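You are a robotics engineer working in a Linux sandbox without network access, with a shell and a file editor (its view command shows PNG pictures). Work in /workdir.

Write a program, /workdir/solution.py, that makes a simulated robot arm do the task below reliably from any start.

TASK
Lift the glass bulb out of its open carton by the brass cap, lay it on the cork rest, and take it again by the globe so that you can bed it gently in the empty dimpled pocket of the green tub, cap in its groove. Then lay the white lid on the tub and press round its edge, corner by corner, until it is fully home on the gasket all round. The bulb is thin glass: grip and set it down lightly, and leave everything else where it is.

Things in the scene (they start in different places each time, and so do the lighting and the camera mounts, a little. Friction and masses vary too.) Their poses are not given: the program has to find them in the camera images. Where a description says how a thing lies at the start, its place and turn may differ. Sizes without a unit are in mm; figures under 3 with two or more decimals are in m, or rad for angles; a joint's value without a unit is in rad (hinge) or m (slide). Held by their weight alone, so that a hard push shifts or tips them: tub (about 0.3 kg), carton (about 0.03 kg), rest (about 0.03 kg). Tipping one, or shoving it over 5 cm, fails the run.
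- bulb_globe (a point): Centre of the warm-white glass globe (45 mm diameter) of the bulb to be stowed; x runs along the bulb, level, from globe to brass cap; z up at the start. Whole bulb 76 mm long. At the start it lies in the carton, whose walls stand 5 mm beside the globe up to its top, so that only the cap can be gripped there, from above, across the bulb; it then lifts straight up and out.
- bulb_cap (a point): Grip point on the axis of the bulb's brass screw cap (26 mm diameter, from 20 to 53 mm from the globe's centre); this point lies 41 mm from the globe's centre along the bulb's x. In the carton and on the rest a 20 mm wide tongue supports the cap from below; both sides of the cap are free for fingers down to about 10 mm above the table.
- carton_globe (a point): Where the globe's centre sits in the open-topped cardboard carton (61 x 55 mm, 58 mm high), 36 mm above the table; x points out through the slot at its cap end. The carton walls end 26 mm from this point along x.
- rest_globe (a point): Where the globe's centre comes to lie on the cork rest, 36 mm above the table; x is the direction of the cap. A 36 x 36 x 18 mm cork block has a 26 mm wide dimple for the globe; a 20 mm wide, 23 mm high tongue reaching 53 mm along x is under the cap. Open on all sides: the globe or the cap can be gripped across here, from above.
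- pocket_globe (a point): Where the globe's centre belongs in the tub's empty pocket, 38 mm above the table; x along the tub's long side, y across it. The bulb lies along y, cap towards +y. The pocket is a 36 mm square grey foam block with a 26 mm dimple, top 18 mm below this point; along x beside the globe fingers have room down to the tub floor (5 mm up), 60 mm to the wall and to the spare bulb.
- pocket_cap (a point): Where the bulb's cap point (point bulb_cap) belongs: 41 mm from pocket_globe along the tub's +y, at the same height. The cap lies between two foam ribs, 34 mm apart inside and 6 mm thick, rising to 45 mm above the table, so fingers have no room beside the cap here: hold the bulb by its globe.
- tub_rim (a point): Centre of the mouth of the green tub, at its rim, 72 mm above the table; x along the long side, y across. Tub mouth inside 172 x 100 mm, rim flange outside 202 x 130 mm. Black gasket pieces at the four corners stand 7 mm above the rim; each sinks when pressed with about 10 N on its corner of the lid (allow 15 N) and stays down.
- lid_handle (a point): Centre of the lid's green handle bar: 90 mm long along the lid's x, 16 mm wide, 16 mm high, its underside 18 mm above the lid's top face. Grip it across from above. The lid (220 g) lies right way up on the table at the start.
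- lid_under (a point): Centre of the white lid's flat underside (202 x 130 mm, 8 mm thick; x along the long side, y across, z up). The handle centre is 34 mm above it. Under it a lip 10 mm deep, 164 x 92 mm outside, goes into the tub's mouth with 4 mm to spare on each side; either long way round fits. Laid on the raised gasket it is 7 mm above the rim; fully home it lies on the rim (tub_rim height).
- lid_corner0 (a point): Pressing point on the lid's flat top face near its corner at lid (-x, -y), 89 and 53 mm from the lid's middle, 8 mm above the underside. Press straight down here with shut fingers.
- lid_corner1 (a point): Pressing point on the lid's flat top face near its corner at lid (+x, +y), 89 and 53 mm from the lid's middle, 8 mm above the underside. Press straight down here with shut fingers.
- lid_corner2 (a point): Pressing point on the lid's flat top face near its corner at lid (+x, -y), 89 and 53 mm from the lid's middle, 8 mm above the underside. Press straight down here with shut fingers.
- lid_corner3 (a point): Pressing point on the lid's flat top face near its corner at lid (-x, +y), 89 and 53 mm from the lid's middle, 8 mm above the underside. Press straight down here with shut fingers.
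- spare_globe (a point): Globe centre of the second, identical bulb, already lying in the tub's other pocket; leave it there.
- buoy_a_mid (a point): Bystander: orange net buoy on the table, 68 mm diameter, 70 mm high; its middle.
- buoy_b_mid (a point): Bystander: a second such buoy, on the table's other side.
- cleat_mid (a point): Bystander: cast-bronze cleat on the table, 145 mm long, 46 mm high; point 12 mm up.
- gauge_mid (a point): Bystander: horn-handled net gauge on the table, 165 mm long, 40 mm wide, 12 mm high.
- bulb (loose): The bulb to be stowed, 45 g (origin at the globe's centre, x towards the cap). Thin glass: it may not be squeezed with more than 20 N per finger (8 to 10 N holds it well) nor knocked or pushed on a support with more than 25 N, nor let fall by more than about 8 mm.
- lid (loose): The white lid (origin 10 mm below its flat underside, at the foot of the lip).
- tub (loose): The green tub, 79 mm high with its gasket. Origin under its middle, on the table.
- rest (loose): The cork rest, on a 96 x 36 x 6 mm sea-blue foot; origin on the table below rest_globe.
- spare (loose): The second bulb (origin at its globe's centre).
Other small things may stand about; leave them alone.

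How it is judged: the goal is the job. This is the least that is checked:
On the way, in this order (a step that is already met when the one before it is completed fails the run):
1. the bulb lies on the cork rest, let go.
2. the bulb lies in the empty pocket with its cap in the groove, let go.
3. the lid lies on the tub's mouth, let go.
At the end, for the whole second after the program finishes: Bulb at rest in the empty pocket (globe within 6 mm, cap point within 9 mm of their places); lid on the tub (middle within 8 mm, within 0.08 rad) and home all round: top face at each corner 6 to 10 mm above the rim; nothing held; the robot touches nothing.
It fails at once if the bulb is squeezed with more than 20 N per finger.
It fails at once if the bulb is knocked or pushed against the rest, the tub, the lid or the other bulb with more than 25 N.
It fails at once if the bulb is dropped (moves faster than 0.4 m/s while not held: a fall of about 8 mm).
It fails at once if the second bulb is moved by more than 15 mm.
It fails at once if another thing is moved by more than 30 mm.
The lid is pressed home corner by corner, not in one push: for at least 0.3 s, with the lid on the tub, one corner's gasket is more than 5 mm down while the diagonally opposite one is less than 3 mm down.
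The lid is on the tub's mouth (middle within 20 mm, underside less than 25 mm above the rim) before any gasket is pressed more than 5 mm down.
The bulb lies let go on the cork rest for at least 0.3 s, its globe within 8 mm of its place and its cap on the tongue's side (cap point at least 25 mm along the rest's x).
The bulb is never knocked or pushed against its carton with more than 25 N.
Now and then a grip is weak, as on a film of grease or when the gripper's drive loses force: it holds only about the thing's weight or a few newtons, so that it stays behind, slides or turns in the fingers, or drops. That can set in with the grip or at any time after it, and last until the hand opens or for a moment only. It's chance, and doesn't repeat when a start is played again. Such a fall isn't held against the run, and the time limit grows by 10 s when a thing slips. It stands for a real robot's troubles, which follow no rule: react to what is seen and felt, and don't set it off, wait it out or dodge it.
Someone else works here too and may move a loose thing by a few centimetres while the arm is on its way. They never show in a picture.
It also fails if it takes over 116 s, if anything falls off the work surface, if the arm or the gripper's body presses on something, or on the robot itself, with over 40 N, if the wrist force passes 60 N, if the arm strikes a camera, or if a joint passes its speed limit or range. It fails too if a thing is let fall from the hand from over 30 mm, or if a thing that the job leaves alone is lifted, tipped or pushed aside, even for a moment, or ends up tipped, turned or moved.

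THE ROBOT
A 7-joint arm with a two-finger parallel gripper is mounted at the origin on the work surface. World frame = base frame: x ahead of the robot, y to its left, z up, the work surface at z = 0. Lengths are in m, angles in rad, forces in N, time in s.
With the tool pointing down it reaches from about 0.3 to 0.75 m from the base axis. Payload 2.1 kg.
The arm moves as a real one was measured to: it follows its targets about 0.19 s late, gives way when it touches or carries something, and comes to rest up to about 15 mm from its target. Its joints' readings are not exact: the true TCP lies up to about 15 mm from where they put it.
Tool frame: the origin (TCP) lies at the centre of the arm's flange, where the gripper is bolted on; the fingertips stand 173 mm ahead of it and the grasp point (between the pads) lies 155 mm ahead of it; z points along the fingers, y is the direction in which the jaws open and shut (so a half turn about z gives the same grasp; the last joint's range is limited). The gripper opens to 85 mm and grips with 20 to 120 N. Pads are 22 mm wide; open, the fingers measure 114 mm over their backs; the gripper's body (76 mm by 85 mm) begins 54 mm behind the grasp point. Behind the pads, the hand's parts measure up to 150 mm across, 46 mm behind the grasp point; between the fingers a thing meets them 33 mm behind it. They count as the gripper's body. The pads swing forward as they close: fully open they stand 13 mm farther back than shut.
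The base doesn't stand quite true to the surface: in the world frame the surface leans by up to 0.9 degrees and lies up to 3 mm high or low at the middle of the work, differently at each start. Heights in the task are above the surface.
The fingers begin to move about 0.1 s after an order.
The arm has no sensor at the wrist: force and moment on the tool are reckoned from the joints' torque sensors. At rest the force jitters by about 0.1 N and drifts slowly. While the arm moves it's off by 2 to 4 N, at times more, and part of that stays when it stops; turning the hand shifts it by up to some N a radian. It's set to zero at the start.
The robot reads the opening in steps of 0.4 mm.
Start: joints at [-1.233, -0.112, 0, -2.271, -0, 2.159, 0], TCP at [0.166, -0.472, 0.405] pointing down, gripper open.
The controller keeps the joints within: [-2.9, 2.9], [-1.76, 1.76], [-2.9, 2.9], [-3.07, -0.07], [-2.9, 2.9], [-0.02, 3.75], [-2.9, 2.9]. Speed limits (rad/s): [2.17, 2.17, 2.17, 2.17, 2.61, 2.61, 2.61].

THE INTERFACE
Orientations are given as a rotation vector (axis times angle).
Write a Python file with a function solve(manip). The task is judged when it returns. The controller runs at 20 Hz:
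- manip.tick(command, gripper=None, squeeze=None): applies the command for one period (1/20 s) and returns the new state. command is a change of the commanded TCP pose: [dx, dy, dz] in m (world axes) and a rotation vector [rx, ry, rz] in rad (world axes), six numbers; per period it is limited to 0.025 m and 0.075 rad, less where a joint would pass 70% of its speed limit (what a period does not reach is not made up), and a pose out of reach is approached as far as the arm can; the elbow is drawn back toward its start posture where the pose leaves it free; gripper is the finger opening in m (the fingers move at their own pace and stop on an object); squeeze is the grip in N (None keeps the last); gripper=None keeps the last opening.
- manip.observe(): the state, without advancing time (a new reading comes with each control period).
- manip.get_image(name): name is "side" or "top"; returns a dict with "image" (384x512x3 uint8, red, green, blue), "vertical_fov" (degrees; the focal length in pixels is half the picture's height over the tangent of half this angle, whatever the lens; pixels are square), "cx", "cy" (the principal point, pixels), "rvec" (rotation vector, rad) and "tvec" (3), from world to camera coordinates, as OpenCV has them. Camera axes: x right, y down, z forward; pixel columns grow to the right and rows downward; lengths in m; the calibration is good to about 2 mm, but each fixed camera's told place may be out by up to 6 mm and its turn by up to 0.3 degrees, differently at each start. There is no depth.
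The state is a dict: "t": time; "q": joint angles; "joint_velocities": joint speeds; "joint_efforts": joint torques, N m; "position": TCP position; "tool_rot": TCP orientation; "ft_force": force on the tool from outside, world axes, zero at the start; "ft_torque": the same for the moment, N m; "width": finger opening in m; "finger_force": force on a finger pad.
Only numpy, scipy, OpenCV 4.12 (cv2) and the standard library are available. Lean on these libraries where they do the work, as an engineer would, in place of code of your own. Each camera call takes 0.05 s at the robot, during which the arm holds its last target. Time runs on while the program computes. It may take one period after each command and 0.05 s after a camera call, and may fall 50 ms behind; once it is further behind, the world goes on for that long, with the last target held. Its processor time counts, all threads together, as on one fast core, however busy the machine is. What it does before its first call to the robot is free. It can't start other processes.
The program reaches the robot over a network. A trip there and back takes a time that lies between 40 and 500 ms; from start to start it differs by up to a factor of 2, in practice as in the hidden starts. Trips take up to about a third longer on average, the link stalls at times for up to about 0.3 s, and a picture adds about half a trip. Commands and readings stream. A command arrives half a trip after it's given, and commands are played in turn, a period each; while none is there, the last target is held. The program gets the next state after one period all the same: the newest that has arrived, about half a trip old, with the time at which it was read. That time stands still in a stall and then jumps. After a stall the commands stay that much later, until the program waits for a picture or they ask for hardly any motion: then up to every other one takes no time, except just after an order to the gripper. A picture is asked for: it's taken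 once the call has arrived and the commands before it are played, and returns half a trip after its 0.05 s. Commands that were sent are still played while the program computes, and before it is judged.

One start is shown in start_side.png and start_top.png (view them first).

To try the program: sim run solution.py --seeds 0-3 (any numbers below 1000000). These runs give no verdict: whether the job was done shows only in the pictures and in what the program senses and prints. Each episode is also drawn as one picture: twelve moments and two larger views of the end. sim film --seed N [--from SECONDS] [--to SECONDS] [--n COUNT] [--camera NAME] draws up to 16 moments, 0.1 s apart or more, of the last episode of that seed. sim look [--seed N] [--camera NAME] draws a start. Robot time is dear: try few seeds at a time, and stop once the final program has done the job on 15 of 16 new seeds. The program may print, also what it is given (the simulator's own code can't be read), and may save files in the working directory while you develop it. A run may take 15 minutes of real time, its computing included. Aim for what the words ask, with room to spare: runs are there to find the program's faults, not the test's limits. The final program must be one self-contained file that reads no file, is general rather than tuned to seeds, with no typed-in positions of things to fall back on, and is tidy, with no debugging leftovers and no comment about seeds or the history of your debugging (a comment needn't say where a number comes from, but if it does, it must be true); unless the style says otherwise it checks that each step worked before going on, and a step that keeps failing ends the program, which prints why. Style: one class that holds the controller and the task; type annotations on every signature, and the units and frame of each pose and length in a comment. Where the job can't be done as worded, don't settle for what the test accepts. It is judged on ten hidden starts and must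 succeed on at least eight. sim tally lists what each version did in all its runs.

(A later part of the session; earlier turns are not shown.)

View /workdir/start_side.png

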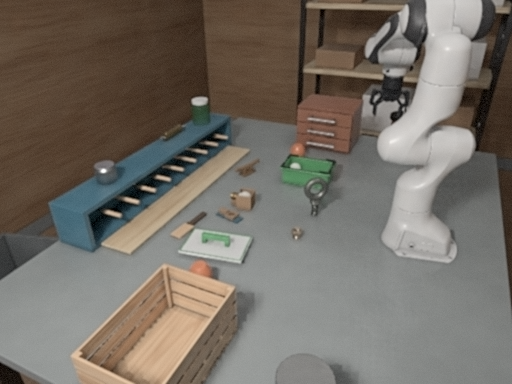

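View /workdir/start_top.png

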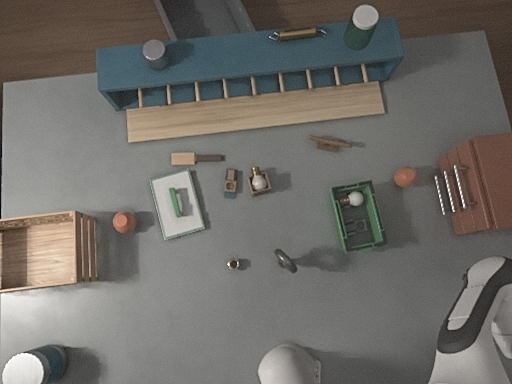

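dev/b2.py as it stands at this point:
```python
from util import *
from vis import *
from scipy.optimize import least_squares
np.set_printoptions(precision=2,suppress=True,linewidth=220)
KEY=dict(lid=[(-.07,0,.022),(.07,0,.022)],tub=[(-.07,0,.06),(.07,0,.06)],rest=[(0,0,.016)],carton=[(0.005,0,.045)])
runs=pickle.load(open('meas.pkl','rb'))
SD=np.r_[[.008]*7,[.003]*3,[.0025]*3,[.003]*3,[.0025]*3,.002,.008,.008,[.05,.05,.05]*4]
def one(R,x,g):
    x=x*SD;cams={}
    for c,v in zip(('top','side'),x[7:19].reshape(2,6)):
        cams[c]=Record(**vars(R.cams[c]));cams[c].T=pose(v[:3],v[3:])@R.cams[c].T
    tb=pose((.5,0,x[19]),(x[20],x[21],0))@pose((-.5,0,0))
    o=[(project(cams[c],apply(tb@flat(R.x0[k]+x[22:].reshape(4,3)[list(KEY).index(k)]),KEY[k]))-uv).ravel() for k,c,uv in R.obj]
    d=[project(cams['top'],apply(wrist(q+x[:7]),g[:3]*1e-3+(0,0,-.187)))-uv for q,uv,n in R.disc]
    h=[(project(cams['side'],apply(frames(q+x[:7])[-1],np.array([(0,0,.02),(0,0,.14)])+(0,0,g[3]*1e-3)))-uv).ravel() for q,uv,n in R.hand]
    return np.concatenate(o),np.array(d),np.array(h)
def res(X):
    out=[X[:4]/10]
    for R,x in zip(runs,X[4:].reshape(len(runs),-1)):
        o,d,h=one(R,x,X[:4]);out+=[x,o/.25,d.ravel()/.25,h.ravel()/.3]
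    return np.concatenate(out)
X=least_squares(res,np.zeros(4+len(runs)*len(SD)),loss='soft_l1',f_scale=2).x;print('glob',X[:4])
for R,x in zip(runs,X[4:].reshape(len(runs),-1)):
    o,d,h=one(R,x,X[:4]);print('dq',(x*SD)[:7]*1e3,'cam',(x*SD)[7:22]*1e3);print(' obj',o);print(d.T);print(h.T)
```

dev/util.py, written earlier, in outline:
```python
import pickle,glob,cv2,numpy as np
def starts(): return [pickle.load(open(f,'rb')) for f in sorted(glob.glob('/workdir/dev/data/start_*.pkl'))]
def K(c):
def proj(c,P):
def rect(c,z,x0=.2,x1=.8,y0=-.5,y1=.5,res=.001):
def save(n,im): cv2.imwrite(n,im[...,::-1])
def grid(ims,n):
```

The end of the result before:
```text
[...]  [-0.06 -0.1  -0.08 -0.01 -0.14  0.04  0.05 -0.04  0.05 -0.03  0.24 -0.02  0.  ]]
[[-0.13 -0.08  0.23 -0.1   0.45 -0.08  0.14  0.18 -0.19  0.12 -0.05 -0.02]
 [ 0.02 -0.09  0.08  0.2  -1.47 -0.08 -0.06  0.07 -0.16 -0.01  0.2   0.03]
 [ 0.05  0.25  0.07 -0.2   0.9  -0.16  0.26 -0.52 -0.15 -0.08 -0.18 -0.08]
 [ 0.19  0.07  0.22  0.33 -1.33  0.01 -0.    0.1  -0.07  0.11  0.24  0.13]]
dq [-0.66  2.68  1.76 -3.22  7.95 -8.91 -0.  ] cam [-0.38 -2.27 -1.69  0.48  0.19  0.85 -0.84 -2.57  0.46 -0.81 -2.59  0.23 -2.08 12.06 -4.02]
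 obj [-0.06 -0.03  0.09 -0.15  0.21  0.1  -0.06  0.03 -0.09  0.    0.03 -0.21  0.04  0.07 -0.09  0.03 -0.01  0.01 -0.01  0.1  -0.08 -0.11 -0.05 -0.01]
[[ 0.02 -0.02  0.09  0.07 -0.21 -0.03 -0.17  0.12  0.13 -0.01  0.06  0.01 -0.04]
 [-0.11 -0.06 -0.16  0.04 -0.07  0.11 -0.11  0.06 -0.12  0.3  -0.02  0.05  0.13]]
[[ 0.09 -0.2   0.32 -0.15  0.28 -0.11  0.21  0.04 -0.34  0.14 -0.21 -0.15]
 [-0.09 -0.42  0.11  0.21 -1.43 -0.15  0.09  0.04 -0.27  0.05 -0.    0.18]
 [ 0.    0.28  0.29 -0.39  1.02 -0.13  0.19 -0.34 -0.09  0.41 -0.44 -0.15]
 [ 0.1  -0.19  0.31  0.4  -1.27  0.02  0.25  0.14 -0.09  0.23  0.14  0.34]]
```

```bash
cd /workdir/dev; cat >> b2.py <<'E'
pickle.dump(X,open('X.pkl','wb'))
tiles=[]
for f,R,x in list(zip(sorted(glob.glob('probe2_*.pkl')),runs,X[4:].reshape(len(runs),-1)*SD))[::3]:
  ims=pickle.load(open(f,'rb'))[1][1:]
  for c,n in (('side',4),('side',5),('side',6),('side',9),('top',4),('top',8)):
    im=ims[n];cam=camera(c,im[c]);v=x[7:19].reshape(2,6)[int(c=='side')];cam.T=pose(v[:3],v[3:])@cam.T
    T=frames(im['s']['q']+x[:7])[-1];cc=project(cam,apply(T,(0,0,.08))).round();Z=8 if c=='side' else 6;w,h=(60,80) if c=='side' else (80,106)
    t=cv2.resize(cv2.getRectSubPix(cam.image,(w,h),tuple(cc)),None,fx=Z,fy=Z,interpolation=cv2.INTER_CUBIC);t=(255*(t/255)**.6).astype(np.uint8)
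    px=lambda p:((project(cam,apply(T,p))-cc+((w-1)/2,(h-1)/2)+.5)*Z-.5).round().astype(np.int32)
    for fa in hand(P['hand'],im['s']['width']):
        if fa[2]=='pad': cv2.polylines(t,[px(fa[0]/1e3)],True,(255,0,0))
    for z in(0,.055): cv2.polylines(t,[px(circle(.0375,30)+(0,0,z))],True,(255,255,0))
    tiles.append(cv2.resize(t,(480,640)))
save('/tmp/a.png',grid(tiles,4))
E
OMP_NUM_THREADS=1 python3 b2.py >/dev/null
```

View /tmp/a.png

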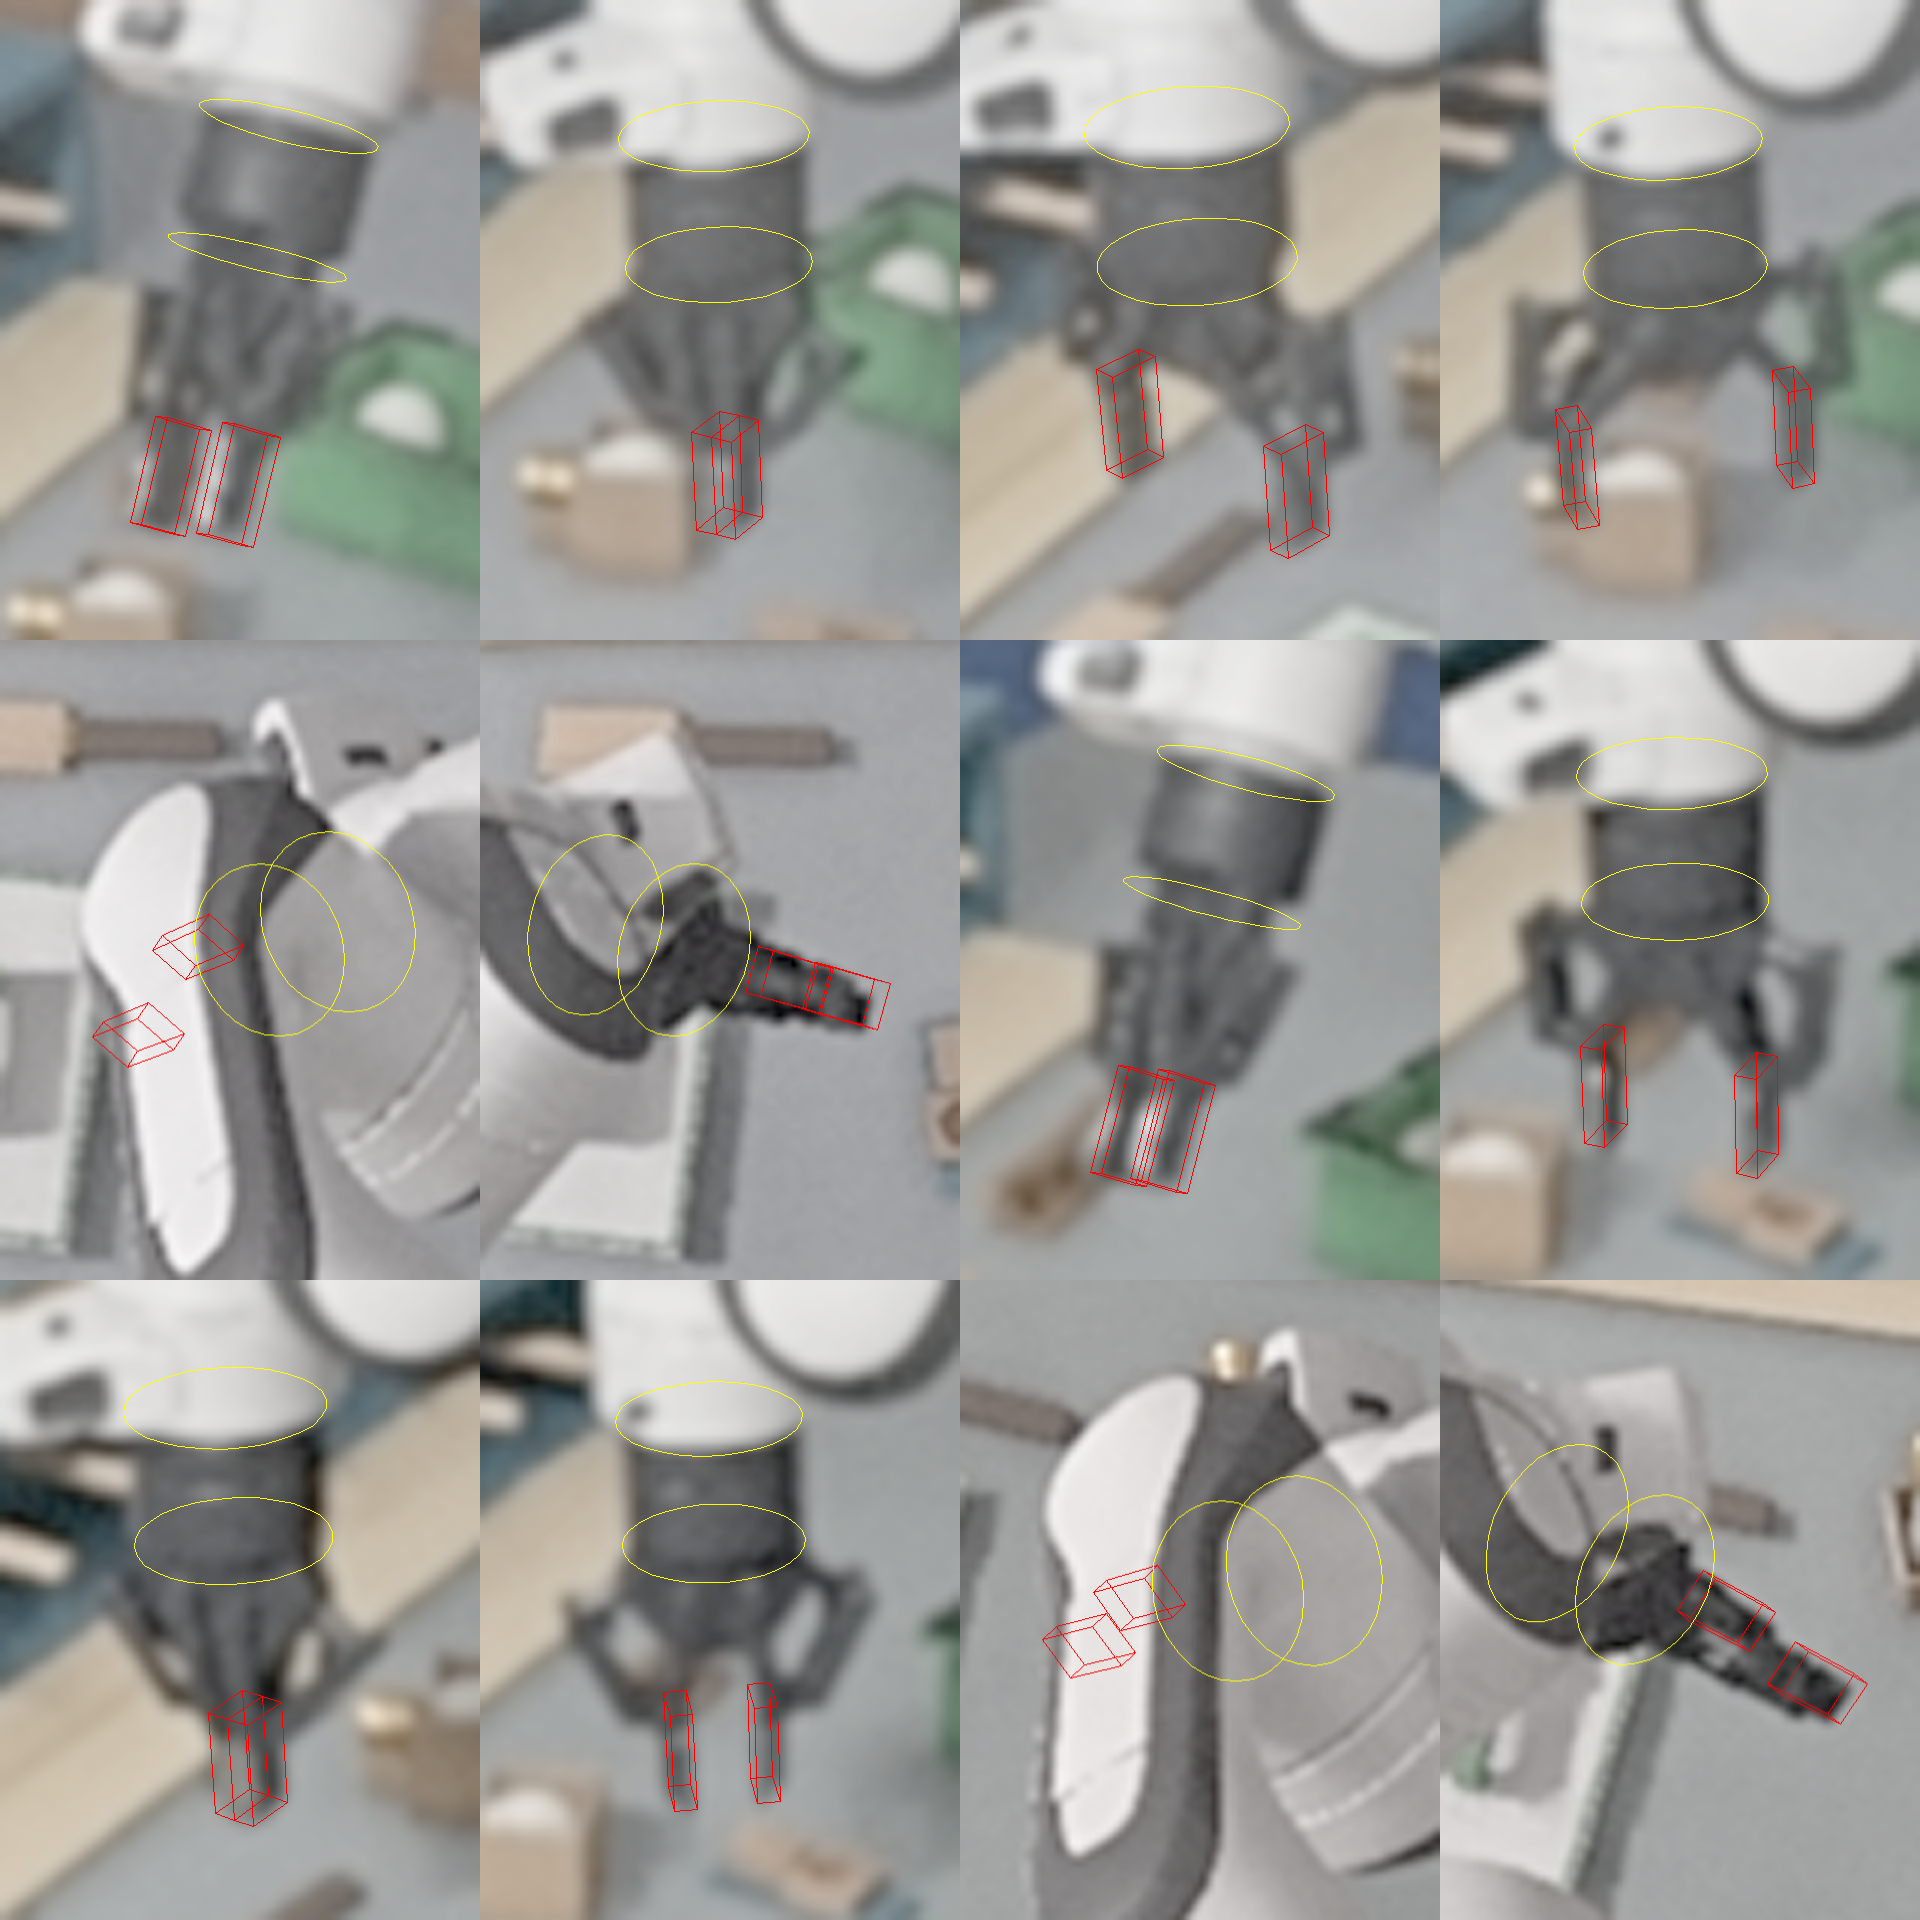

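```bash
cd /workdir; cat > solution.py <<'E'
"""Stow a glass bulb in a tub by way of a cork rest, then press the tub's lid home.

Things are found by drawing simple models of them and comparing these with the pictures. One Kalman
filter holds their poses together with the errors of the joint readings, of the cameras' told poses
and of the table's plane, so that the hand and the things are known in one frame.

Units: m, rad, N and s; pixels (px) in pictures; only the drawn models are built in mm.
Frames: world (the robot's base); table (the world, tilted and raised onto the work surface); tool
(at the flange, z along the fingers, y along the jaws' travel); each thing's own, as in the task.
A "pose" is a 4x4 matrix. An "aim" is (x, y, z, lean, pitch, yaw) in the table frame: the place of the
pinch point, and the turn about x, y and z from a hand that points down with its tool x along +x.
"""
from types import SimpleNamespace as Record
from typing import Any, Callable, Optional, Sequence

import cv2
import numpy as np
from scipy import sparse
from scipy.spatial.transform import Rotation

Array = np.ndarray
Face = tuple[Array, Array, str]  # corners (mm, the thing's frame), outward normal, paint
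Box = tuple[int, int, int, int]  # left, top, width, height (px)

# ---------------------------------------------------------------- the arm
PERIOD = 0.05  # s
# Modified Denavit-Hartenberg rows (a in m, d in m, alpha in rad); the last frame is the tool's.
LINKS = ((0, 0.333, 0), (0, 0, -np.pi / 2), (0, 0.316, np.pi / 2), (0.0825, 0, np.pi / 2),
         (-0.0825, 0.384, -np.pi / 2), (0, 0, np.pi / 2), (0.088, 0.107, np.pi / 2))
JOINT_STEP = 0.62 * PERIOD * np.array([2.17] * 4 + [2.61] * 3)  # rad a period; the robot cuts at 70%
# The arm acts as a spring and damper on each joint plus one at the flange, against dry friction.
JOINT_SPRING = np.diag([40.0, 30, 50, 25, 35, 25, 10])  # N m/rad
JOINT_DAMPER = np.diag([4.0, 6, 5, 5, 3, 2, 1])  # N m s/rad
TOOL_SPRING = np.diag([400.0] * 3 + [15.0] * 3)  # N/m, N m/rad
TOOL_DAMPER = np.diag([37.0] * 3 + [2.0] * 3)  # N s/m, N m s/rad
FRICTION = np.array([0.6, 0.85, 0.7, 0.72, 0.8, 0.75, 0.31])  # N m
TORQUE_BIAS = np.array([0.0, -0.35, 0.0, -0.52, 0.09, -0.12, 0.05])  # N m
ELBOW_PULL = 0.026 * np.array([0, 1, 1, 1, 1, 1, 0])  # share of the way to the start posture, a period
# Capsules that cover the arm in a picture: frame's index, both ends (m, that frame), radius (m).
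ARM_HULL = ((2, (0, 0, -0.32), (0, 0, -0.08), 0.075), (2, (0, 0, -0.08), (0.08, 0.04, 0), 0.075),
            (3, (0, 0, -0.05), (0, 0, 0.05), 0.07), (3, (0, 0, 0.03), (-0.0825, 0.1, 0), 0.07),
            (4, (0, 0, -0.27), (0, 0.02, -0.19), 0.063), (4, (0, 0.05, -0.17), (0, 0.085, -0.04), 0.04),
            (4, (0, 0.07, 0), (0, -0.01, 0), 0.058), (5, (0, 0, 0.01), (0.088, 0, 0), 0.052),
            (6, (0, 0, -0.15), (0, 0, -0.03), 0.048), (6, (0.02, 0.055, -0.025), (0.055, 0.02, -0.025), 0.025),
            (6, (0.04, 0.075, -0.022), (0.075, 0.04, -0.022), 0.016))

# ---------------------------------------------------------------- the job
PINCH = 0.162  # m along tool z: bulb held near the fingertips, which keeps the knuckles above the rims
FINGERTIP = 0.173  # m along tool z, fingers shut
CAP_GRIP = 0.043  # m from the globe's centre along the bulb
CAP_END = 0.048  # m from the globe's centre: where a drooping cap first meets its support
HANDLE_GRIP = 0.039  # m above the lid's origin: 5 mm under the middle of the bar
SEATS = {"carton": (0, 0, 0.036, 0), "rest": (0, 0, 0.036, 0),  # globe's x, y, z (m) and the bulb's yaw
         "tub": (-0.0268, -0.015, 0.038, np.pi / 2)}  # (rad), in the frame of the thing that bears it
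SPARE = (0.0584, -0.015, 0.038)  # m, tub frame
LID_RAISED = 0.069  # m, the lid's origin above the table when it lies on the raised gasket
LID_HOME_TOP = 0.080  # m, the lid's top face above the table when it is home
CORNERS = ((-0.088, -0.052), (0.088, -0.052), (0.088, 0.052), (-0.088, 0.052))  # m, lid frame, in a round
CARRY = {"rest": 0.11, "tub": 0.135, "lid": 0.14}  # m, pinch point above the table on the way there
BULB_SQUEEZE, LID_SQUEEZE = 20.0, 70.0  # N, both fingers together
WORK_AREA = (0.24, 0.80, -0.52, 0.52)  # m, table frame: x and y range in which things are looked for
ATTEMPTS = 4

# ---------------------------------------------------------------- the filter's state
JOINTS, TABLE = slice(0, 7), slice(7, 10)  # reading errors (rad); the table's height (m) and lean (rad)
# Each of these has a shift (m) and a rotation vector (rad), in its own frame.
SLOTS = {name: slice(10 + 6 * i, 16 + 6 * i)
         for i, name in enumerate(("top", "side", "carton", "rest", "tub", "lid", "bulb"))}
PRIOR = np.r_[[0.005] * 7, 0.002, 0.008, 0.008, ([0.003] * 3 + [0.0025] * 3) * 2, np.zeros(30)]
ON_TABLE = (0.03, 0.03, 0, 0, 0, 0.2)  # doubt about a thing that has only been roughly found

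# ---------------------------------------------------------------- the pictures
OVERSAMPLE = 4
# Each camera's blur (px), sharpening gain, sharpening radius (px) and colour blur (px).
LENS = {"top": (0.67, 0.6, 1.05, 1.7), "side": (0.88, 0.28, 2.1, 1.75)}
# Rough colours, as multiples of the table's red, green and blue. Only the coarse search uses them.
PAINTS = dict(white=(1.5, 1.5, 1.45), face=(1.55, 1.55, 1.5), trim=(0.65, 1, 0.65), handle=(0.65, 1.1, 0.65),
              rim=(0.65, 1.05, 0.65), groove=(0.25, 0.35, 0.25), wall=(0.5, 0.9, 0.5), inside=(0.45, 0.7, 0.45),
              floor=(0.5, 0.52, 0.5), foam=(0.6, 0.6, 0.6), gasket=(0.33, 0.38, 0.33), foot=(0.6, 0.78, 0.9),
              cork=(1.3, 1.05, 0.85), dimple=(0.9, 0.68, 0.52), card=(1.2, 0.97, 0.78), shade=(0.6, 0.46, 0.36),
              glass=(1.5, 1.48, 1.42), brass=(1.2, 0.92, 0.6), link=(0.35, 0.35, 0.35), pad=(0.45, 0.45, 0.45),
              drum=(0.35, 0.35, 0.35), flange=(1.5, 1.5, 1.5))
OUTLINE = dict(carton=0.045, rest=0.018, tub=0.07, lid=0.018, bulb=0.028)  # m, height of a thing's outline


# ================================================================ geometry
def pose(shift: Sequence[float] = (0, 0, 0), turn: Sequence[float] = (0, 0, 0)) -> Array:
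    """The pose with this origin and this rotation vector."""
    matrix = np.eye(4)
    matrix[:3, :3] = cv2.Rodrigues(np.array(turn, float))[0]
    matrix[:3, 3] = shift
    return matrix


def level(x: float, y: float, z: float, yaw: float) -> Array:
    """A pose that is turned about z only."""
    return pose((x, y, z), (0, 0, yaw))


def apply(frame: Array, points: Any) -> Array:
    """Points given in a frame, expressed in that frame's parent."""
    return np.asarray(points) @ frame[:3, :3].T + frame[:3, 3]


def twist(start: Array, end: Array) -> Array:
    """Shift (m) and rotation vector (rad), in the parent's axes, from one pose to another."""
    return np.r_[end[:3, 3] - start[:3, 3], Rotation.from_matrix(end[:3, :3] @ start[:3, :3].T).as_rotvec()]


def heading(frame: Array) -> float:
    """Direction of a pose's x axis about its parent's z (rad)."""
    return float(np.arctan2(frame[1, 0], frame[0, 0]))


def wrap(angle: float, period: float = 2 * np.pi) -> float:
    return (angle + period / 2) % period - period / 2


def off_radial(point: Array, yaw: float) -> float:
    """Angle (rad) between a yaw and the line from the base to a point; the last joint makes it up."""
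    return wrap(yaw - np.arctan2(point[1], point[0]))


def aim_at(point: Sequence[float], yaw: float, lean: float = 0.0) -> Array:
    """The aim at a point (m, table frame), with the yaw counted so that the last joint stays in range."""
    return np.r_[point, lean, 0, np.arctan2(point[1], point[0]) + off_radial(np.asarray(point), yaw)]


def at_height(aim: Array, height: float) -> Array:
    return np.r_[aim[:2], height, aim[3:]]


def aim_pose(aim: Array) -> Array:
    """The tool's pose in the table frame."""
    turn = Rotation.from_euler("xyz", aim[3:]).as_rotvec()
    return pose(aim[:3], turn) @ pose((0, 0, PINCH), (np.pi, 0, 0))


def pose_aim(tool: Array) -> Array:
    """The aim for a tool pose in the table frame."""
    lean, pitch, yaw = Rotation.from_matrix(tool[:3, :3] * (1, -1, -1)).as_euler("xyz")
    return aim_at(apply(tool, (0, 0, PINCH)), yaw, lean) + (0, 0, 0, 0, pitch, 0)


def link_frames(q: Array) -> list[Array]:
    """Poses of the seven links in the world frame."""
    frames, frame = [], np.eye(4)
    for (a, d, alpha), c, s in zip(LINKS, np.cos(q), np.sin(q)):
        ca, sa = np.cos(alpha), np.sin(alpha)
        frame = frame @ np.array([[c, -s, 0, a], [s * ca, c * ca, -sa, -sa * d],
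                                  [s * sa, c * sa, ca, ca * d], [0, 0, 0, 1]])
        frames.append(frame)
    return frames


def jacobian(frames: list[Array]) -> Array:
    """The flange's velocity and rate of turn (world axes) per joint speed."""
    axes, origins = np.array(frames)[:, :3, 2], np.array(frames)[:, :3, 3]
    return np.hstack([np.cross(axes, origins[-1] - origins), axes]).T


# ================================================================ models (mm, each in its own frame)
def circle(radius: float, count: int) -> Array:
    angles = np.arange(count) * 2 * np.pi / count
    return radius * np.c_[np.cos(angles), np.sin(angles), np.zeros(count)]


def prism(ring: Any, shift: Sequence[float], paint: str) -> list[Face]:
    """A convex ring swept along a vector: first both ends, then the sides."""
    ring = np.asarray(ring, float)
    far = ring + shift
    middle = (ring.mean(0) + far.mean(0)) / 2
    faces = []
    for corners in [ring, far] + [np.array([ring[i - 1], ring[i], far[i], far[i - 1]]) for i in range(len(ring))]:
        normal = np.cross(corners[1] - corners[0], corners[2] - corners[1])
        faces.append((corners, normal / np.linalg.norm(normal) * np.sign(normal @ (corners[0] - middle)), paint))
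    return faces


def box(x0: float, x1: float, y0: float, y1: float, z0: float, z1: float, paint: str) -> list[Face]:
    return prism([(x0, y0, z0), (x1, y0, z0), (x1, y1, z0), (x0, y1, z0)], (0, 0, z1 - z0), paint)


def patch(x0: float, x1: float, y0: float, y1: float, z: float, paint: str) -> list[Face]:
    """A rectangle that faces up."""
    return box(x0, x1, y0, y1, z - 1, z, paint)[1:2]


def hollow(x0: float, x1: float, y0: float, y1: float, z0: float, z1: float, paint: str) -> list[Face]:
    """The four inner walls of a box."""
    return [(corners, -normal, paint) for corners, normal, _ in box(x0, x1, y0, y1, z0, z1, paint)[2:]]


def dimple(x: float, y: float, z: float, paint: str) -> list[Face]:
    return [(circle(13.2, 12) + (x, y, z), np.array([0.0, 0, 1]), paint)]


def lathe(profile: Sequence[tuple[float, float]], count: int, paint: str) -> list[Face]:
    """A surface turned about z from (z, radius) pairs."""
    rings = [circle(radius, count) + (0, 0, z) for z, radius in profile]
    faces = []
    for low, high in zip(rings, rings[1:]):
        for i in range(count):
            corners = np.array([low[i - 1], low[i], high[i], high[i - 1]])
            normal = np.cross(corners[2] - corners[0], corners[3] - corners[1])
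            faces.append((corners, normal / np.linalg.norm(normal), paint))
    return faces


def placed(faces: list[Face], frame: Array) -> list[Face]:
    return [(apply(frame, corners), frame[:3, :3] @ normal, paint) for corners, normal, paint in faces]


def model(faces: list[Face]) -> Record:
    """Pack faces, listed from back to front, for drawing; the points come out in m.

    Row 0 of the tables stands for the background. A paint's colour may vary linearly with the normal.
    """
    paints = sorted({paint for _, _, paint in faces})
    shading = np.zeros((len(faces) + 1, len(paints), 4), np.float32)
    for row, (_, normal, paint) in enumerate(faces, 1):
        shading[row, paints.index(paint)] = (1, *normal)
    return Record(points=np.vstack([corners for corners, _, _ in faces]) / 1000,
                  starts=np.cumsum([0] + [len(corners) for corners, _, _ in faces]),
                  normals=np.array([normal for _, normal, _ in faces]),
                  shading=shading.reshape(len(shading), -1),
                  colours=np.float32([(1, 1, 1, 0)] + [(*PAINTS[paint], 1) for _, _, paint in faces]))


def bulb_faces() -> list[Face]:
    glass = [(-22.7 * np.cos(a), 22.7 * np.sin(a) + 0.01) for a in np.linspace(0, 2, 6)] + [(24.2, 12.3)]
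    faces = lathe([(24.2, 12.3), (47, 12.3), (53, 6), (53.1, 0.01)], 14, "brass") + lathe(glass, 14, "glass")
    return placed(faces, pose(turn=(0, np.pi / 2, 0)))


def carton_faces() -> list[Face]:
    """The carton with the bulb in it."""
    faces = patch(-27, 22.3, -26.7, 26.7, 3, "shade") + hollow(-27, 22.3, -26.7, 26.7, 3, 58, "shade")
    faces += box(25, 45, -10, 10, 0, 23, "card") + placed(bulb_faces(), pose((0, 0, 36)))
    faces += [face for face in box(-29.8, 25, -29.4, 29.4, 0, 58, "card")[2:] if face[1][0] < 0.5]
    faces += patch(-29.8, -27, -29.4, 29.4, 58, "card")
    for s in (-1, 1):
        faces += patch(-29.8, 25, s * 26.7, s * 29.4, 58, "card") + patch(22.3, 25, s * 16.4, s * 29.4, 58, "card")
    return faces


def rest_faces() -> list[Face]:
    return (box(-36, 60, -18, 18, 0, 6, "foot") + box(18.5, 53, -10, 10, 6, 18, "cork")
            + box(-18, 18, -18, 18, 6, 18, "cork") + dimple(0, 0, 18, "dimple") + box(18.5, 53, -10, 10, 18, 23, "cork"))


def tub_faces() -> list[Face]:
    """The tub with the spare bulb in it."""
    faces = patch(-86, 86, -50, 50, 5, "floor") + hollow(-86, 86, -50, 50, 5, 72, "inside")
    for x, y in 1000 * np.array([SEATS["tub"][:2], SPARE[:2]]):
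        faces += box(x - 10, x + 10, y + 20, y + 53, 5, 25, "foam") + box(x - 18, x + 18, y - 18, y + 18, 5, 20, "foam")
        faces += dimple(x, y, 20, "floor")
        faces += box(x - 23, x - 17, y + 25, y + 53, 5, 45, "foam") + box(x + 17, x + 23, y + 25, y + 53, 5, 45, "foam")
    faces += placed(bulb_faces(), level(*(1000 * np.array(SPARE)), np.pi / 2))
    faces += box(-89, 89, -53, 53, 0, 68.6, "wall")[2:] + box(-101, 101, -65, 65, 68.6, 72, "rim")[2:]
    for s in (-1, 1):
        faces += patch(s * 86, s * 101, -65, 65, 72, "rim") + patch(-101, 101, s * 50, s * 65, 72, "rim")
    for s in (-1, 1):
        faces += patch(-54, 54, s * 56, s * 60, 72, "groove") + patch(s * 92, s * 96, -18, 18, 72, "groove")
    for s, t in ((-1, -1), (-1, 1), (1, -1), (1, 1)):
        faces += box(s * 58.8, s * 97.8, t * 53.4, t * 61.8, 72, 79, "gasket")
        faces += box(s * 89.4, s * 97.8, t * 22.8, t * 61.8, 72, 79, "gasket")
    return faces


def lid_faces() -> list[Face]:
    return (box(-82, 82, -46, 46, 0, 10, "white")[2:] + box(-101, 101, -65, 65, 10, 18, "white")
            + patch(-100, 100, -64, 64, 18, "trim") + patch(-94.4, 94.4, -58.4, 58.4, 18, "face")
            + box(-45, -29, -9, 9, 18, 36, "handle") + box(29, 45, -9, 9, 18, 36, "handle")
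            + box(-45, 45, -8, 8, 36, 52, "handle"))


def bar(start: Array, end: Array, thick: float, wide: float, overhang: float) -> list[Face]:
    """A finger link between two (y, z) points of the tool frame."""
    along = (end - start) / np.linalg.norm(end - start)
    side = np.array([-along[1], along[0]]) * thick / 2
    start, end = start - along * overhang, end + along * overhang
    return prism([(-wide / 2, *p) for p in (start + side, end + side, end - side, start - side)], (wide, 0, 0), "link")


def hand_faces(opening: float) -> list[Face]:
    """The gripper in the tool frame, at an opening in m. Each finger is a parallel linkage."""
    inner, outer = np.array([13.2, 71.7]), np.array([30.6, 65.7])
    swing = np.arcsin((500 * opening - 5.7) / 57.5)
    knuckle = inner + 57.5 * np.array([np.sin(swing), np.cos(swing)])
    crank = outer + 32.1 * np.array([np.cos(0.508 - swing), np.sin(0.508 - swing)])
    heel = knuckle + (18, -6.5)
    finger = (bar(outer, crank, 6, 18, 0) + bar(crank, heel, 11, 22, -2) + bar(inner, knuckle, 10.5, 31, -4)
              + bar(knuckle, heel, 15, 22, 3.3)
              + box(-11, 11, knuckle[0] - 7.5, knuckle[0] + 2, knuckle[1] - 1, knuckle[1] + 44.5, "pad"))
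    return (finger + placed(finger, pose(turn=(0, 0, np.pi))) + box(-11.5, 11.5, -34, 34, 45, 87, "link")
            + lathe([(-1.9, 0.01), (-1.8, 35.6), (52, 35.6), (54, 30)], 20, "drum")
            + lathe([(-14, 31), (-1.8, 38)], 20, "flange"))


MODELS = dict(carton=model(carton_faces()), rest=model(rest_faces()), tub=model(tub_faces()),
              lid=model(lid_faces()), bulb=model(bulb_faces()))
# Edge of the dark disc on top of the wrist (m, in the tool frame with the last joint at zero).
WRIST_DISC = apply(pose((0, 0, -0.180), (0, -0.246, 0)), circle(1, 48) * (0.0342, 0.033, 0))


# ================================================================ drawing and comparing
# A view has: name; frame (pose of the table frame in the camera's); focal and centre (px); image;
# tone (the bare table's colour at each pixel); plate (a picture of the scene without the arm).
def project(view: Record, points: Any) -> Array:
    """Pixels of points given in the table frame (m)."""
    seen = apply(view.frame, points)
    return view.focal * seen[..., :2] / seen[..., 2:] + view.centre


def window(view: Record, points: Array, margin: int) -> Box:
    """The part of the picture round some points (m, table frame)."""
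    pixels, size = project(view, points), np.array(view.image.shape[1::-1])
    low = np.clip(np.floor(pixels.min(0)) - margin, 0, size - 8).astype(int)
    high = np.clip(np.ceil(pixels.max(0)) + margin + 1, low + 8, size).astype(int)
    return (*low.tolist(), *(high - low).tolist())


def crop(image: Array, area: Box) -> Array:
    return image[area[1]:area[1] + area[3], area[0]:area[0] + area[2]].astype(np.float32)


def blur(image: Array, sigma: float) -> Array:
    return cv2.GaussianBlur(image, (0, 0), sigma).reshape(image.shape)


def draw(view: Record, shape: Record, where: Array, area: Box, values: Array) -> Array:
    """Picture of a shape at a pose (table frame), each face filled with its row of values."""
    left, top, width, height = area
    eye = np.linalg.inv(view.frame @ where)[:3, 3]
    pixels = (project(view, apply(where, shape.points)) - (left, top) + 0.5) * OVERSAMPLE - 0.5
    corners = np.rint(16 * pixels).astype(np.int32)
    faces = np.zeros((height * OVERSAMPLE, width * OVERSAMPLE), np.uint16)
    for i in np.flatnonzero(((eye - shape.points[shape.starts[:-1]]) * shape.normals).sum(1) > 0):
        cv2.fillConvexPoly(faces, corners[shape.starts[i]:shape.starts[i + 1]], int(i) + 1, cv2.LINE_8, 4)
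    columns = faces.reshape(height, OVERSAMPLE, width, OVERSAMPLE).transpose(0, 2, 1, 3).ravel().astype(np.int32)
    cover = sparse.csr_matrix((np.full(columns.size, OVERSAMPLE ** -2.0, np.float32), columns,
                               np.arange(0, columns.size + 1, OVERSAMPLE ** 2, dtype=np.int32)),
                              shape=(height * width, len(values)))
    return (cover @ values).reshape(height, width, -1)


def silhouette(view: Record, shape: Record, where: Array) -> Array:
    """The pixels that a shape at a pose (table frame) covers or blurs."""
    area = left, top, width, height = window(view, apply(where, shape.points), 3)
    covered = np.zeros(view.image.shape[:2], bool)
    covered[top:top + height, left:left + width] = blur(draw(view, shape, where, area, shape.colours[:, 3:]), 1)[..., 0] > 0.06
    return covered


def table_tone(view: Record) -> Array:
    """The bare table's colour at each pixel: a smooth surface fitted robustly over the work area."""
    x0, x1, y0, y1 = WORK_AREA
    size = view.image.shape[1::-1]
    samples = project(view, np.mgrid[x0:x1:0.012, y0:y1:0.012, 0:1].reshape(3, -1).T)
    samples = np.clip(samples, 0, np.array(size) - 1).astype(int)
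    colours = view.image[samples[:, 1], samples[:, 0]].astype(float)
    low, high = samples.min(0), samples.max(0)

    def terms(pixels: Array) -> Array:
        u, v = np.moveaxis(2 * np.clip((pixels - low) / (high - low), 0, 1) - 1, -1, 0)
        return np.stack([u ** i * v ** j for i in range(3) for j in range(3 - i)], -1)

    basis, bare = terms(samples), np.median(colours, 0)
    for _ in range(4):
        odd = np.log((colours + 5) / (bare + 5))
        weight = 1 / (1 + (odd.mean(1) / 0.12) ** 2 + odd.var(1) / 0.03 ** 2)[:, None]
        factors = np.linalg.lstsq(basis * weight, colours * weight, rcond=None)[0]
        bare = np.maximum(basis @ factors, 10)
    coarse = terms(np.mgrid[4:size[0]:8, 4:size[1]:8].T) @ factors
    return cv2.resize(np.clip(coarse, 0.7 * bare.min(0), bare.max(0)).astype(np.float32), size)


def features(colours: Array) -> Array:
    """Bounded lightness, redness and greenness of colours given as multiples of the table's."""
    red, green, blue = np.moveaxis(np.log(colours + 0.08), -1, 0)
    values = np.dstack([0.83 * (red + green + blue), 4 * (red - blue), 5 * green - 2.5 * (red + blue)])
    return np.clip(values, np.float32([-0.7, -1, -0.3]), 1)


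def search(view: Record, shape: Record, poses: list[Array], reach: int, free: Array, new: bool) -> Record:
    """Coarse search: which of the poses (table frame), shifted by up to reach px, suits the picture best.

    Only free pixels count. With new set, the shape has to explain them better than the plate does.
    Gives the pose's index, the shift (px) and a score that is at most about 1.
    """
    inner = window(view, np.vstack([apply(where, shape.points[::5]) for where in poses]), 4)
    area = window(view, np.vstack([apply(where, shape.points[::5]) for where in poses]), 4 + reach)
    size = (cv2.getOptimalDFTSize(area[3]), cv2.getOptimalDFTSize(area[2]))

    def spectra(layers: Array) -> list[Array]:
        padded = np.zeros((layers.shape[2], *size), np.float32)
        padded[:, :layers.shape[0], :layers.shape[1]] = np.moveaxis(layers, 2, 0)
        return [cv2.dft(layer) for layer in padded]

    tone = crop(view.tone, area)
    seen = features(crop(view.image, area) / tone)
    change = np.minimum(((seen - features(crop(view.plate, area) / tone)) ** 2).sum(2), 1.5) if new else 0
    scene = spectra(np.dstack([seen, change - (seen ** 2).sum(2), np.ones(seen.shape[:2])]) * crop(free, area)[..., None])
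    found = []
    for index, where in enumerate(poses):
        drawn = blur(draw(view, shape, where, inner, shape.colours), 0.7)
        weight = drawn[..., 3] ** 2 if new else np.minimum(3 * blur(drawn[..., 3].copy(), 1.2), 1)
        wanted = features(drawn[..., :3])
        power = (wanted ** 2).sum(2)
        total = (weight * power).sum() + 1e-6
        bare = 0 if new else total / (weight.sum() + 1e-6)
        pattern = spectra(np.dstack([2 * wanted, np.ones_like(power), bare - power]) * weight[..., None] / total)
        scores = cv2.idft(sum(cv2.mulSpectrums(a, b, 0, conjB=True) for a, b in zip(scene, pattern)),
                          flags=cv2.DFT_SCALE | cv2.DFT_REAL_OUTPUT)
        _, score, _, corner = cv2.minMaxLoc(scores[:area[3] - inner[3] + 1, :area[2] - inner[2] + 1])
        found.append(Record(score=score, index=index, shift=np.add(corner, area[:2]) - inner[:2]))
    return max(found, key=lambda match: match.score)


def search_table(view: Record, name: str, free: Array, new: bool) -> tuple[float, Array]:
    """Look for a thing all over the work area, at any turn. Gives a score and its pose in the table frame."""
    x0, x1, y0, y1 = WORK_AREA
    cell, far = 0.004, 100.0  # m a pixel; m from the table to a made-up camera that looks straight down
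    size = (round((y1 - y0) / cell), round((x1 - x0) / cell))
    corners = np.array([(x, y, OUTLINE[name]) for x in (x0, x1) for y in (y0, y1)])
    above = Record(frame=np.array([[0, 1, 0, -y0], [1, 0, 0, -x0], [0, 0, -1, far], [0, 0, 0, 1]]),
                   focal=far / cell, centre=np.zeros(2))
    warp = cv2.getPerspectiveTransform(np.float32(project(view, corners)), np.float32(project(above, corners)))
    above.image, above.tone, above.plate, free = (
        cv2.warpPerspective(np.float32(layer), warp, size, borderMode=cv2.BORDER_REPLICATE)
        for layer in (view.image, view.tone, view.plate, free))
    yaws = np.arange(0, np.pi if name == "lid" else 2 * np.pi, np.pi / 14)
    poses = [level((x0 + x1) / 2, (y0 + y1) / 2, 0, yaw) for yaw in yaws]
    match = search(above, MODELS[name], poses, max(size), free, new)
    return match.score, pose((*(cell * match.shift[::-1]), 0)) @ poses[match.index]


def through_lens(view: Record, drawn: Array, colour: bool) -> Array:
    """What the camera makes of a sharp picture's lightness or colour, as one row per pixel."""
    sigma, gain, radius, colour_sigma = LENS[view.name]
    soft = blur(np.ascontiguousarray(drawn), colour_sigma if colour else sigma)
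    return (soft if colour else soft + gain * (soft - blur(soft, radius))).reshape(-1, drawn.shape[2])


def refine(view: Record, shape: Record, place: Callable[[Array], Array], start: Array, free: Array, new: bool) -> Record:
    """Fit a shape to the picture by Gauss-Newton steps, finding its colours and background on the way.

    place turns three numbers, each worth about half a pixel, into a pose in the table frame. Gives the
    numbers, their information matrix, and the share of the contrast that the shape explains.
    """
    values = np.array(start, float)
    area = window(view, apply(place(values), shape.points), 7)
    image, plate = (cv2.cvtColor(crop(layer, area), cv2.COLOR_RGB2YCrCb) * np.float32([1, 2, 2])
                    for layer in (view.image, view.plate))
    plate, free = plate * new, crop(free, area)
    weight, bands = free, (slice(0, 1), slice(1, 3))
    for step in range(10):
        drawn = draw(view, shape, place(values), area, shape.shading)
        solid = blur(drawn[..., ::4].sum(2), 0.8)
        used = np.flatnonzero((solid > 0.004) * free)
        if len(used) < 30:
            return Record(values=values, information=np.zeros((3, 3)), explained=0.0)
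        around = np.dstack([image - plate, np.ones_like(free)]) * ((solid < 0.04) * free)[..., None]
        around = blur(around, 1.3) + 0.01 * blur(around, 4) + 1e-5 * around.mean((0, 1))
        behind = plate + around[..., :3] / (around[..., 3:] + 1e-12)
        contrast = (image - behind).reshape(-1, 3)[used]
        terms = [through_lens(view, drawn, colour)[used] for colour in (False, True)]
        own = [contrast[:, band] + term[:, ::4].sum(1, keepdims=True) * behind.reshape(-1, 3)[used, band]
               for term, band in zip(terms, bands)]
        for _ in range(2 if step == 0 else 1):
            weighted = [term.T * weight.ravel()[used] for term in terms]
            solvers = [np.linalg.inv(w @ term + 0.02 * np.eye(len(w), dtype=np.float32)) @ w
                       for w, term in zip(weighted, terms)]
            paints = [solver @ target for solver, target in zip(solvers, own)]
            misfit = np.hstack([target - term @ paint for target, term, paint in zip(own, terms, paints)])
            energy = np.zeros(free.shape, np.float32)
            energy.flat[used] = (misfit ** 2).sum(1)
            scale = max(64.0, 3 * float(np.median(energy.flat[used])))
            weight = free / (1 + blur(energy, 0.7) / scale)
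        if step % 3 == 0:
            colours = np.c_[shape.shading @ np.hstack(paints), shape.colours[:, 3]]
            changes = np.stack([draw(view, shape, place(values + nudge), area, colours)
                                - draw(view, shape, place(values - nudge), area, colours) for nudge in np.eye(3)], -1)
            changes = (changes[:, :, :3] - changes[:, :, 3:] * behind[..., None]) / 2
            slopes = [through_lens(view, changes[:, :, band].reshape(*free.shape, -1), band.start > 0) for band in bands]
        slope = np.hstack([s[used] - term @ (solver @ s[used]) for s, term, solver in zip(slopes, terms, solvers)])
        slope = slope.reshape(-1, 3)
        pull = slope.T * np.repeat(weight.ravel()[used], 3) / scale
        information = pull @ slope
        move = np.linalg.solve(information + 0.05 * np.eye(3), pull @ misfit.ravel())
        values += np.clip(1.3 * move, -3, 3)
        if np.abs(move).max() < 0.07:
            break
    return Record(values=values, information=information, explained=1 - energy.sum() / (contrast ** 2).sum())


def locate(view: Record, shape: Record, poses: list[Array], axes: Array, reach: int, free: Array, new: bool) -> Record:
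    """Search round some poses (table frame), then refine along three axes (rows of shift and turn, own frame).

    Gives the pose, the search's score, the share explained, and the fit as a measurement: pixels of some
    of the shape's points, the matrix that turns their errors into half pixels along the axes, and its noise.
    """
    match = search(view, shape, poses, reach, free, new)
    points = shape.points[::7]

    def pixels(steps: Array) -> Array:
        return project(view, apply(poses[match.index] @ pose(steps[:3], steps[3:]), points)).ravel()

    rates = np.array([pixels(0.001 * axis) - pixels(np.zeros(6)) for axis in axes]).T / 0.001
    unit = 0.5 / np.sqrt(2 * (rates ** 2).mean(0))
    to_values = np.linalg.pinv(rates * unit)

    def place(values: Array) -> Array:
        steps = (values * unit) @ axes
        return poses[match.index] @ pose(steps[:3], steps[3:])

    start = np.r_[np.linalg.lstsq((rates * unit)[:, :2], np.tile(match.shift, len(points)), rcond=None)[0], 0]
    fit = refine(view, shape, place, start, free, new)
    return Record(pose=place(fit.values), score=match.score, explained=fit.explained, points=points,
                  pixels=project(view, apply(place(fit.values), points)).ravel(), to_values=to_values,
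                  noise=4 * np.linalg.inv(fit.information + 1e-4 * np.eye(3)) + np.diag([0.2, 0.2, 0.5]))


def find_disc(view: Record, edge: Array, reach: int) -> Optional[Array]:
    """Shift (px) that lays a ring of points (m, table frame) on a dark disc's edge, if there is one."""
    ring = project(view, edge)
    outward = (np.roll(ring, -1, 0) - np.roll(ring, 1, 0))[:, ::-1] * (1, -1)
    outward *= np.sign((outward * (ring - ring.mean(0))).sum()) / np.linalg.norm(outward, axis=1, keepdims=True)
    grey = cv2.cvtColor(np.float32(view.image), cv2.COLOR_RGB2GRAY)

    def rise(pixels: Array) -> Array:
        outside, inside = (cv2.remap(grey, np.float32(pixels + side * outward), None, cv2.INTER_CUBIC)
                           for side in (0.6, -0.6))
        return outside - inside

    shifts = np.mgrid[-reach:reach + 1, -reach:reach + 1].reshape(2, -1).T
    shift = shifts[np.clip(rise(ring + shifts[:, None]), -10, 30).mean(1).argmax()].astype(float)
    terms = np.c_[outward, np.ones(len(ring))]
    for span in (2.0, 1.2):
        offsets = np.arange(-span, span + 0.01, 0.1)
        rises = rise(ring + shift + offsets[:, None, None] * outward)
        offset, strength = offsets[rises.argmax(0)], np.clip(rises.max(0) / 30, 0, 1) ** 2
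        weight = strength
        for _ in range(5):
            solution = np.linalg.lstsq(terms * weight[:, None], offset * weight, rcond=None)[0]
            misfit = offset - terms @ solution
            weight = strength / np.hypot(1, misfit / 0.3)
        shift += solution[:2]
    return shift if np.mean(strength * (np.abs(misfit) < 0.5)) > 0.65 else None


ALONG_TABLE = np.eye(6)[[0, 1, 5]]  # a thing's x, y and yaw
BETWEEN_PADS = np.eye(6)[[0, 2, 4]]  # a thing's x, z and pitch


class BulbPacker:
    """The controller and the task. A step that goes wrong raises RuntimeError and is tried again."""

    def __init__(self, manip: Any) -> None:
        self.manip = manip
        self.state = manip.observe()
        self.start_posture = np.array(self.state["q"])  # rad
        self.estimate, self.covariance = np.zeros(len(PRIOR)), np.diag(PRIOR ** 2)
        self.anchors: dict[str, Array] = {}  # pose that a thing's slot corrects: table frame, or tool if held
        self.held: Optional[str] = None
        self.held_width = 0.0  # m
        self.bulb_seat: Optional[str] = "carton"  # the thing that the bulb lies on, if any
        self.rested = False  # the bulb has lain on the cork rest
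        self.pictures: dict[str, Record] = {}
        self.delay = 5  # periods from a command to the reading that shows it
        self.posture = self.start_posture.copy()  # rad, the joint readings wanted now
        self.slide = np.zeros(7)  # -1..1, the way each joint last moved
        self.commanded = link_frames(self.posture)[-1]  # the robot's target pose, world frame
        self.trim = np.zeros(6)  # added to the aim to cancel what the arm's model misses
        self.aim = pose_aim(self.tool(self.posture))
        self.trail = [self.aim]  # the latest aims
        self.push = 0.0  # N, downward force asked for
        self.opening, self.squeeze = 0.085, BULB_SQUEEZE  # m, N

    # ------------------------------------------------------------ the estimate
    def table(self, estimate: Optional[Array] = None) -> Array:
        """The table frame's pose in the world; its height is counted at the middle of the work area."""
        height, *lean = (self.estimate if estimate is None else estimate)[TABLE]
        middle = np.mean(WORK_AREA[:2])
        return pose((middle, 0, height), (*lean, 0)) @ pose((-middle, 0, 0))

    def tool(self, q: Array, estimate: Optional[Array] = None) -> Array:
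        """The tool's true pose in the table frame at these joint readings."""
        estimate = self.estimate if estimate is None else estimate
        return np.linalg.inv(self.table(estimate)) @ link_frames(q + estimate[JOINTS])[-1]

    def local(self, name: str, estimate: Optional[Array] = None) -> Array:
        """A thing's or camera's pose in the frame that it is anchored to."""
        correction = (self.estimate if estimate is None else estimate)[SLOTS[name]]
        return self.anchors[name] @ pose(correction[:3], correction[3:])

    def where(self, name: str, q: Optional[Array] = None, estimate: Optional[Array] = None) -> Array:
        """A thing's pose in the table frame."""
        if name != self.held:
            return self.local(name, estimate)
        return self.tool(self.state["q"] if q is None else q, estimate) @ self.local(name, estimate)

    def seat(self, name: str) -> Array:
        """The pose of a bulb that lies properly on this thing, in the table frame."""
        return self.where(name) @ level(*SEATS[name])

    def view(self, name: str, estimate: Optional[Array] = None) -> Record:
        """A camera's latest picture with its corrected pose."""
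        return Record(**vars(self.pictures[name]), frame=np.linalg.inv(self.local(name, estimate)) @ self.table(estimate))

    def anchor(self, name: str, where: Array, doubt: Sequence[float]) -> None:
        """Start afresh on a thing: its pose, and the standard deviations (m, rad; own frame) of that."""
        slot = SLOTS[name]
        self.anchors[name], self.estimate[slot] = where, 0
        self.covariance[slot], self.covariance[:, slot] = 0, 0
        self.covariance[slot, slot] = np.diag(np.square(doubt))

    def learn(self, error: Callable[[Array], Array], noise: Array) -> bool:
        """Kalman update towards an error of zero, unless the measurement is implausible."""
        now = error(self.estimate)
        slope = np.zeros((len(now), len(self.estimate)))
        for i in np.flatnonzero(np.diag(self.covariance)):
            slope[:, i] = (error(self.estimate + 1e-5 * (np.arange(len(self.estimate)) == i)) - now) / 1e-5
        spread = slope @ self.covariance @ slope.T + noise
        if now @ np.linalg.solve(spread, now) > 25:
            return False
        gain = np.linalg.solve(spread, slope @ self.covariance).T
        before = pose_aim(self.tool(self.posture))
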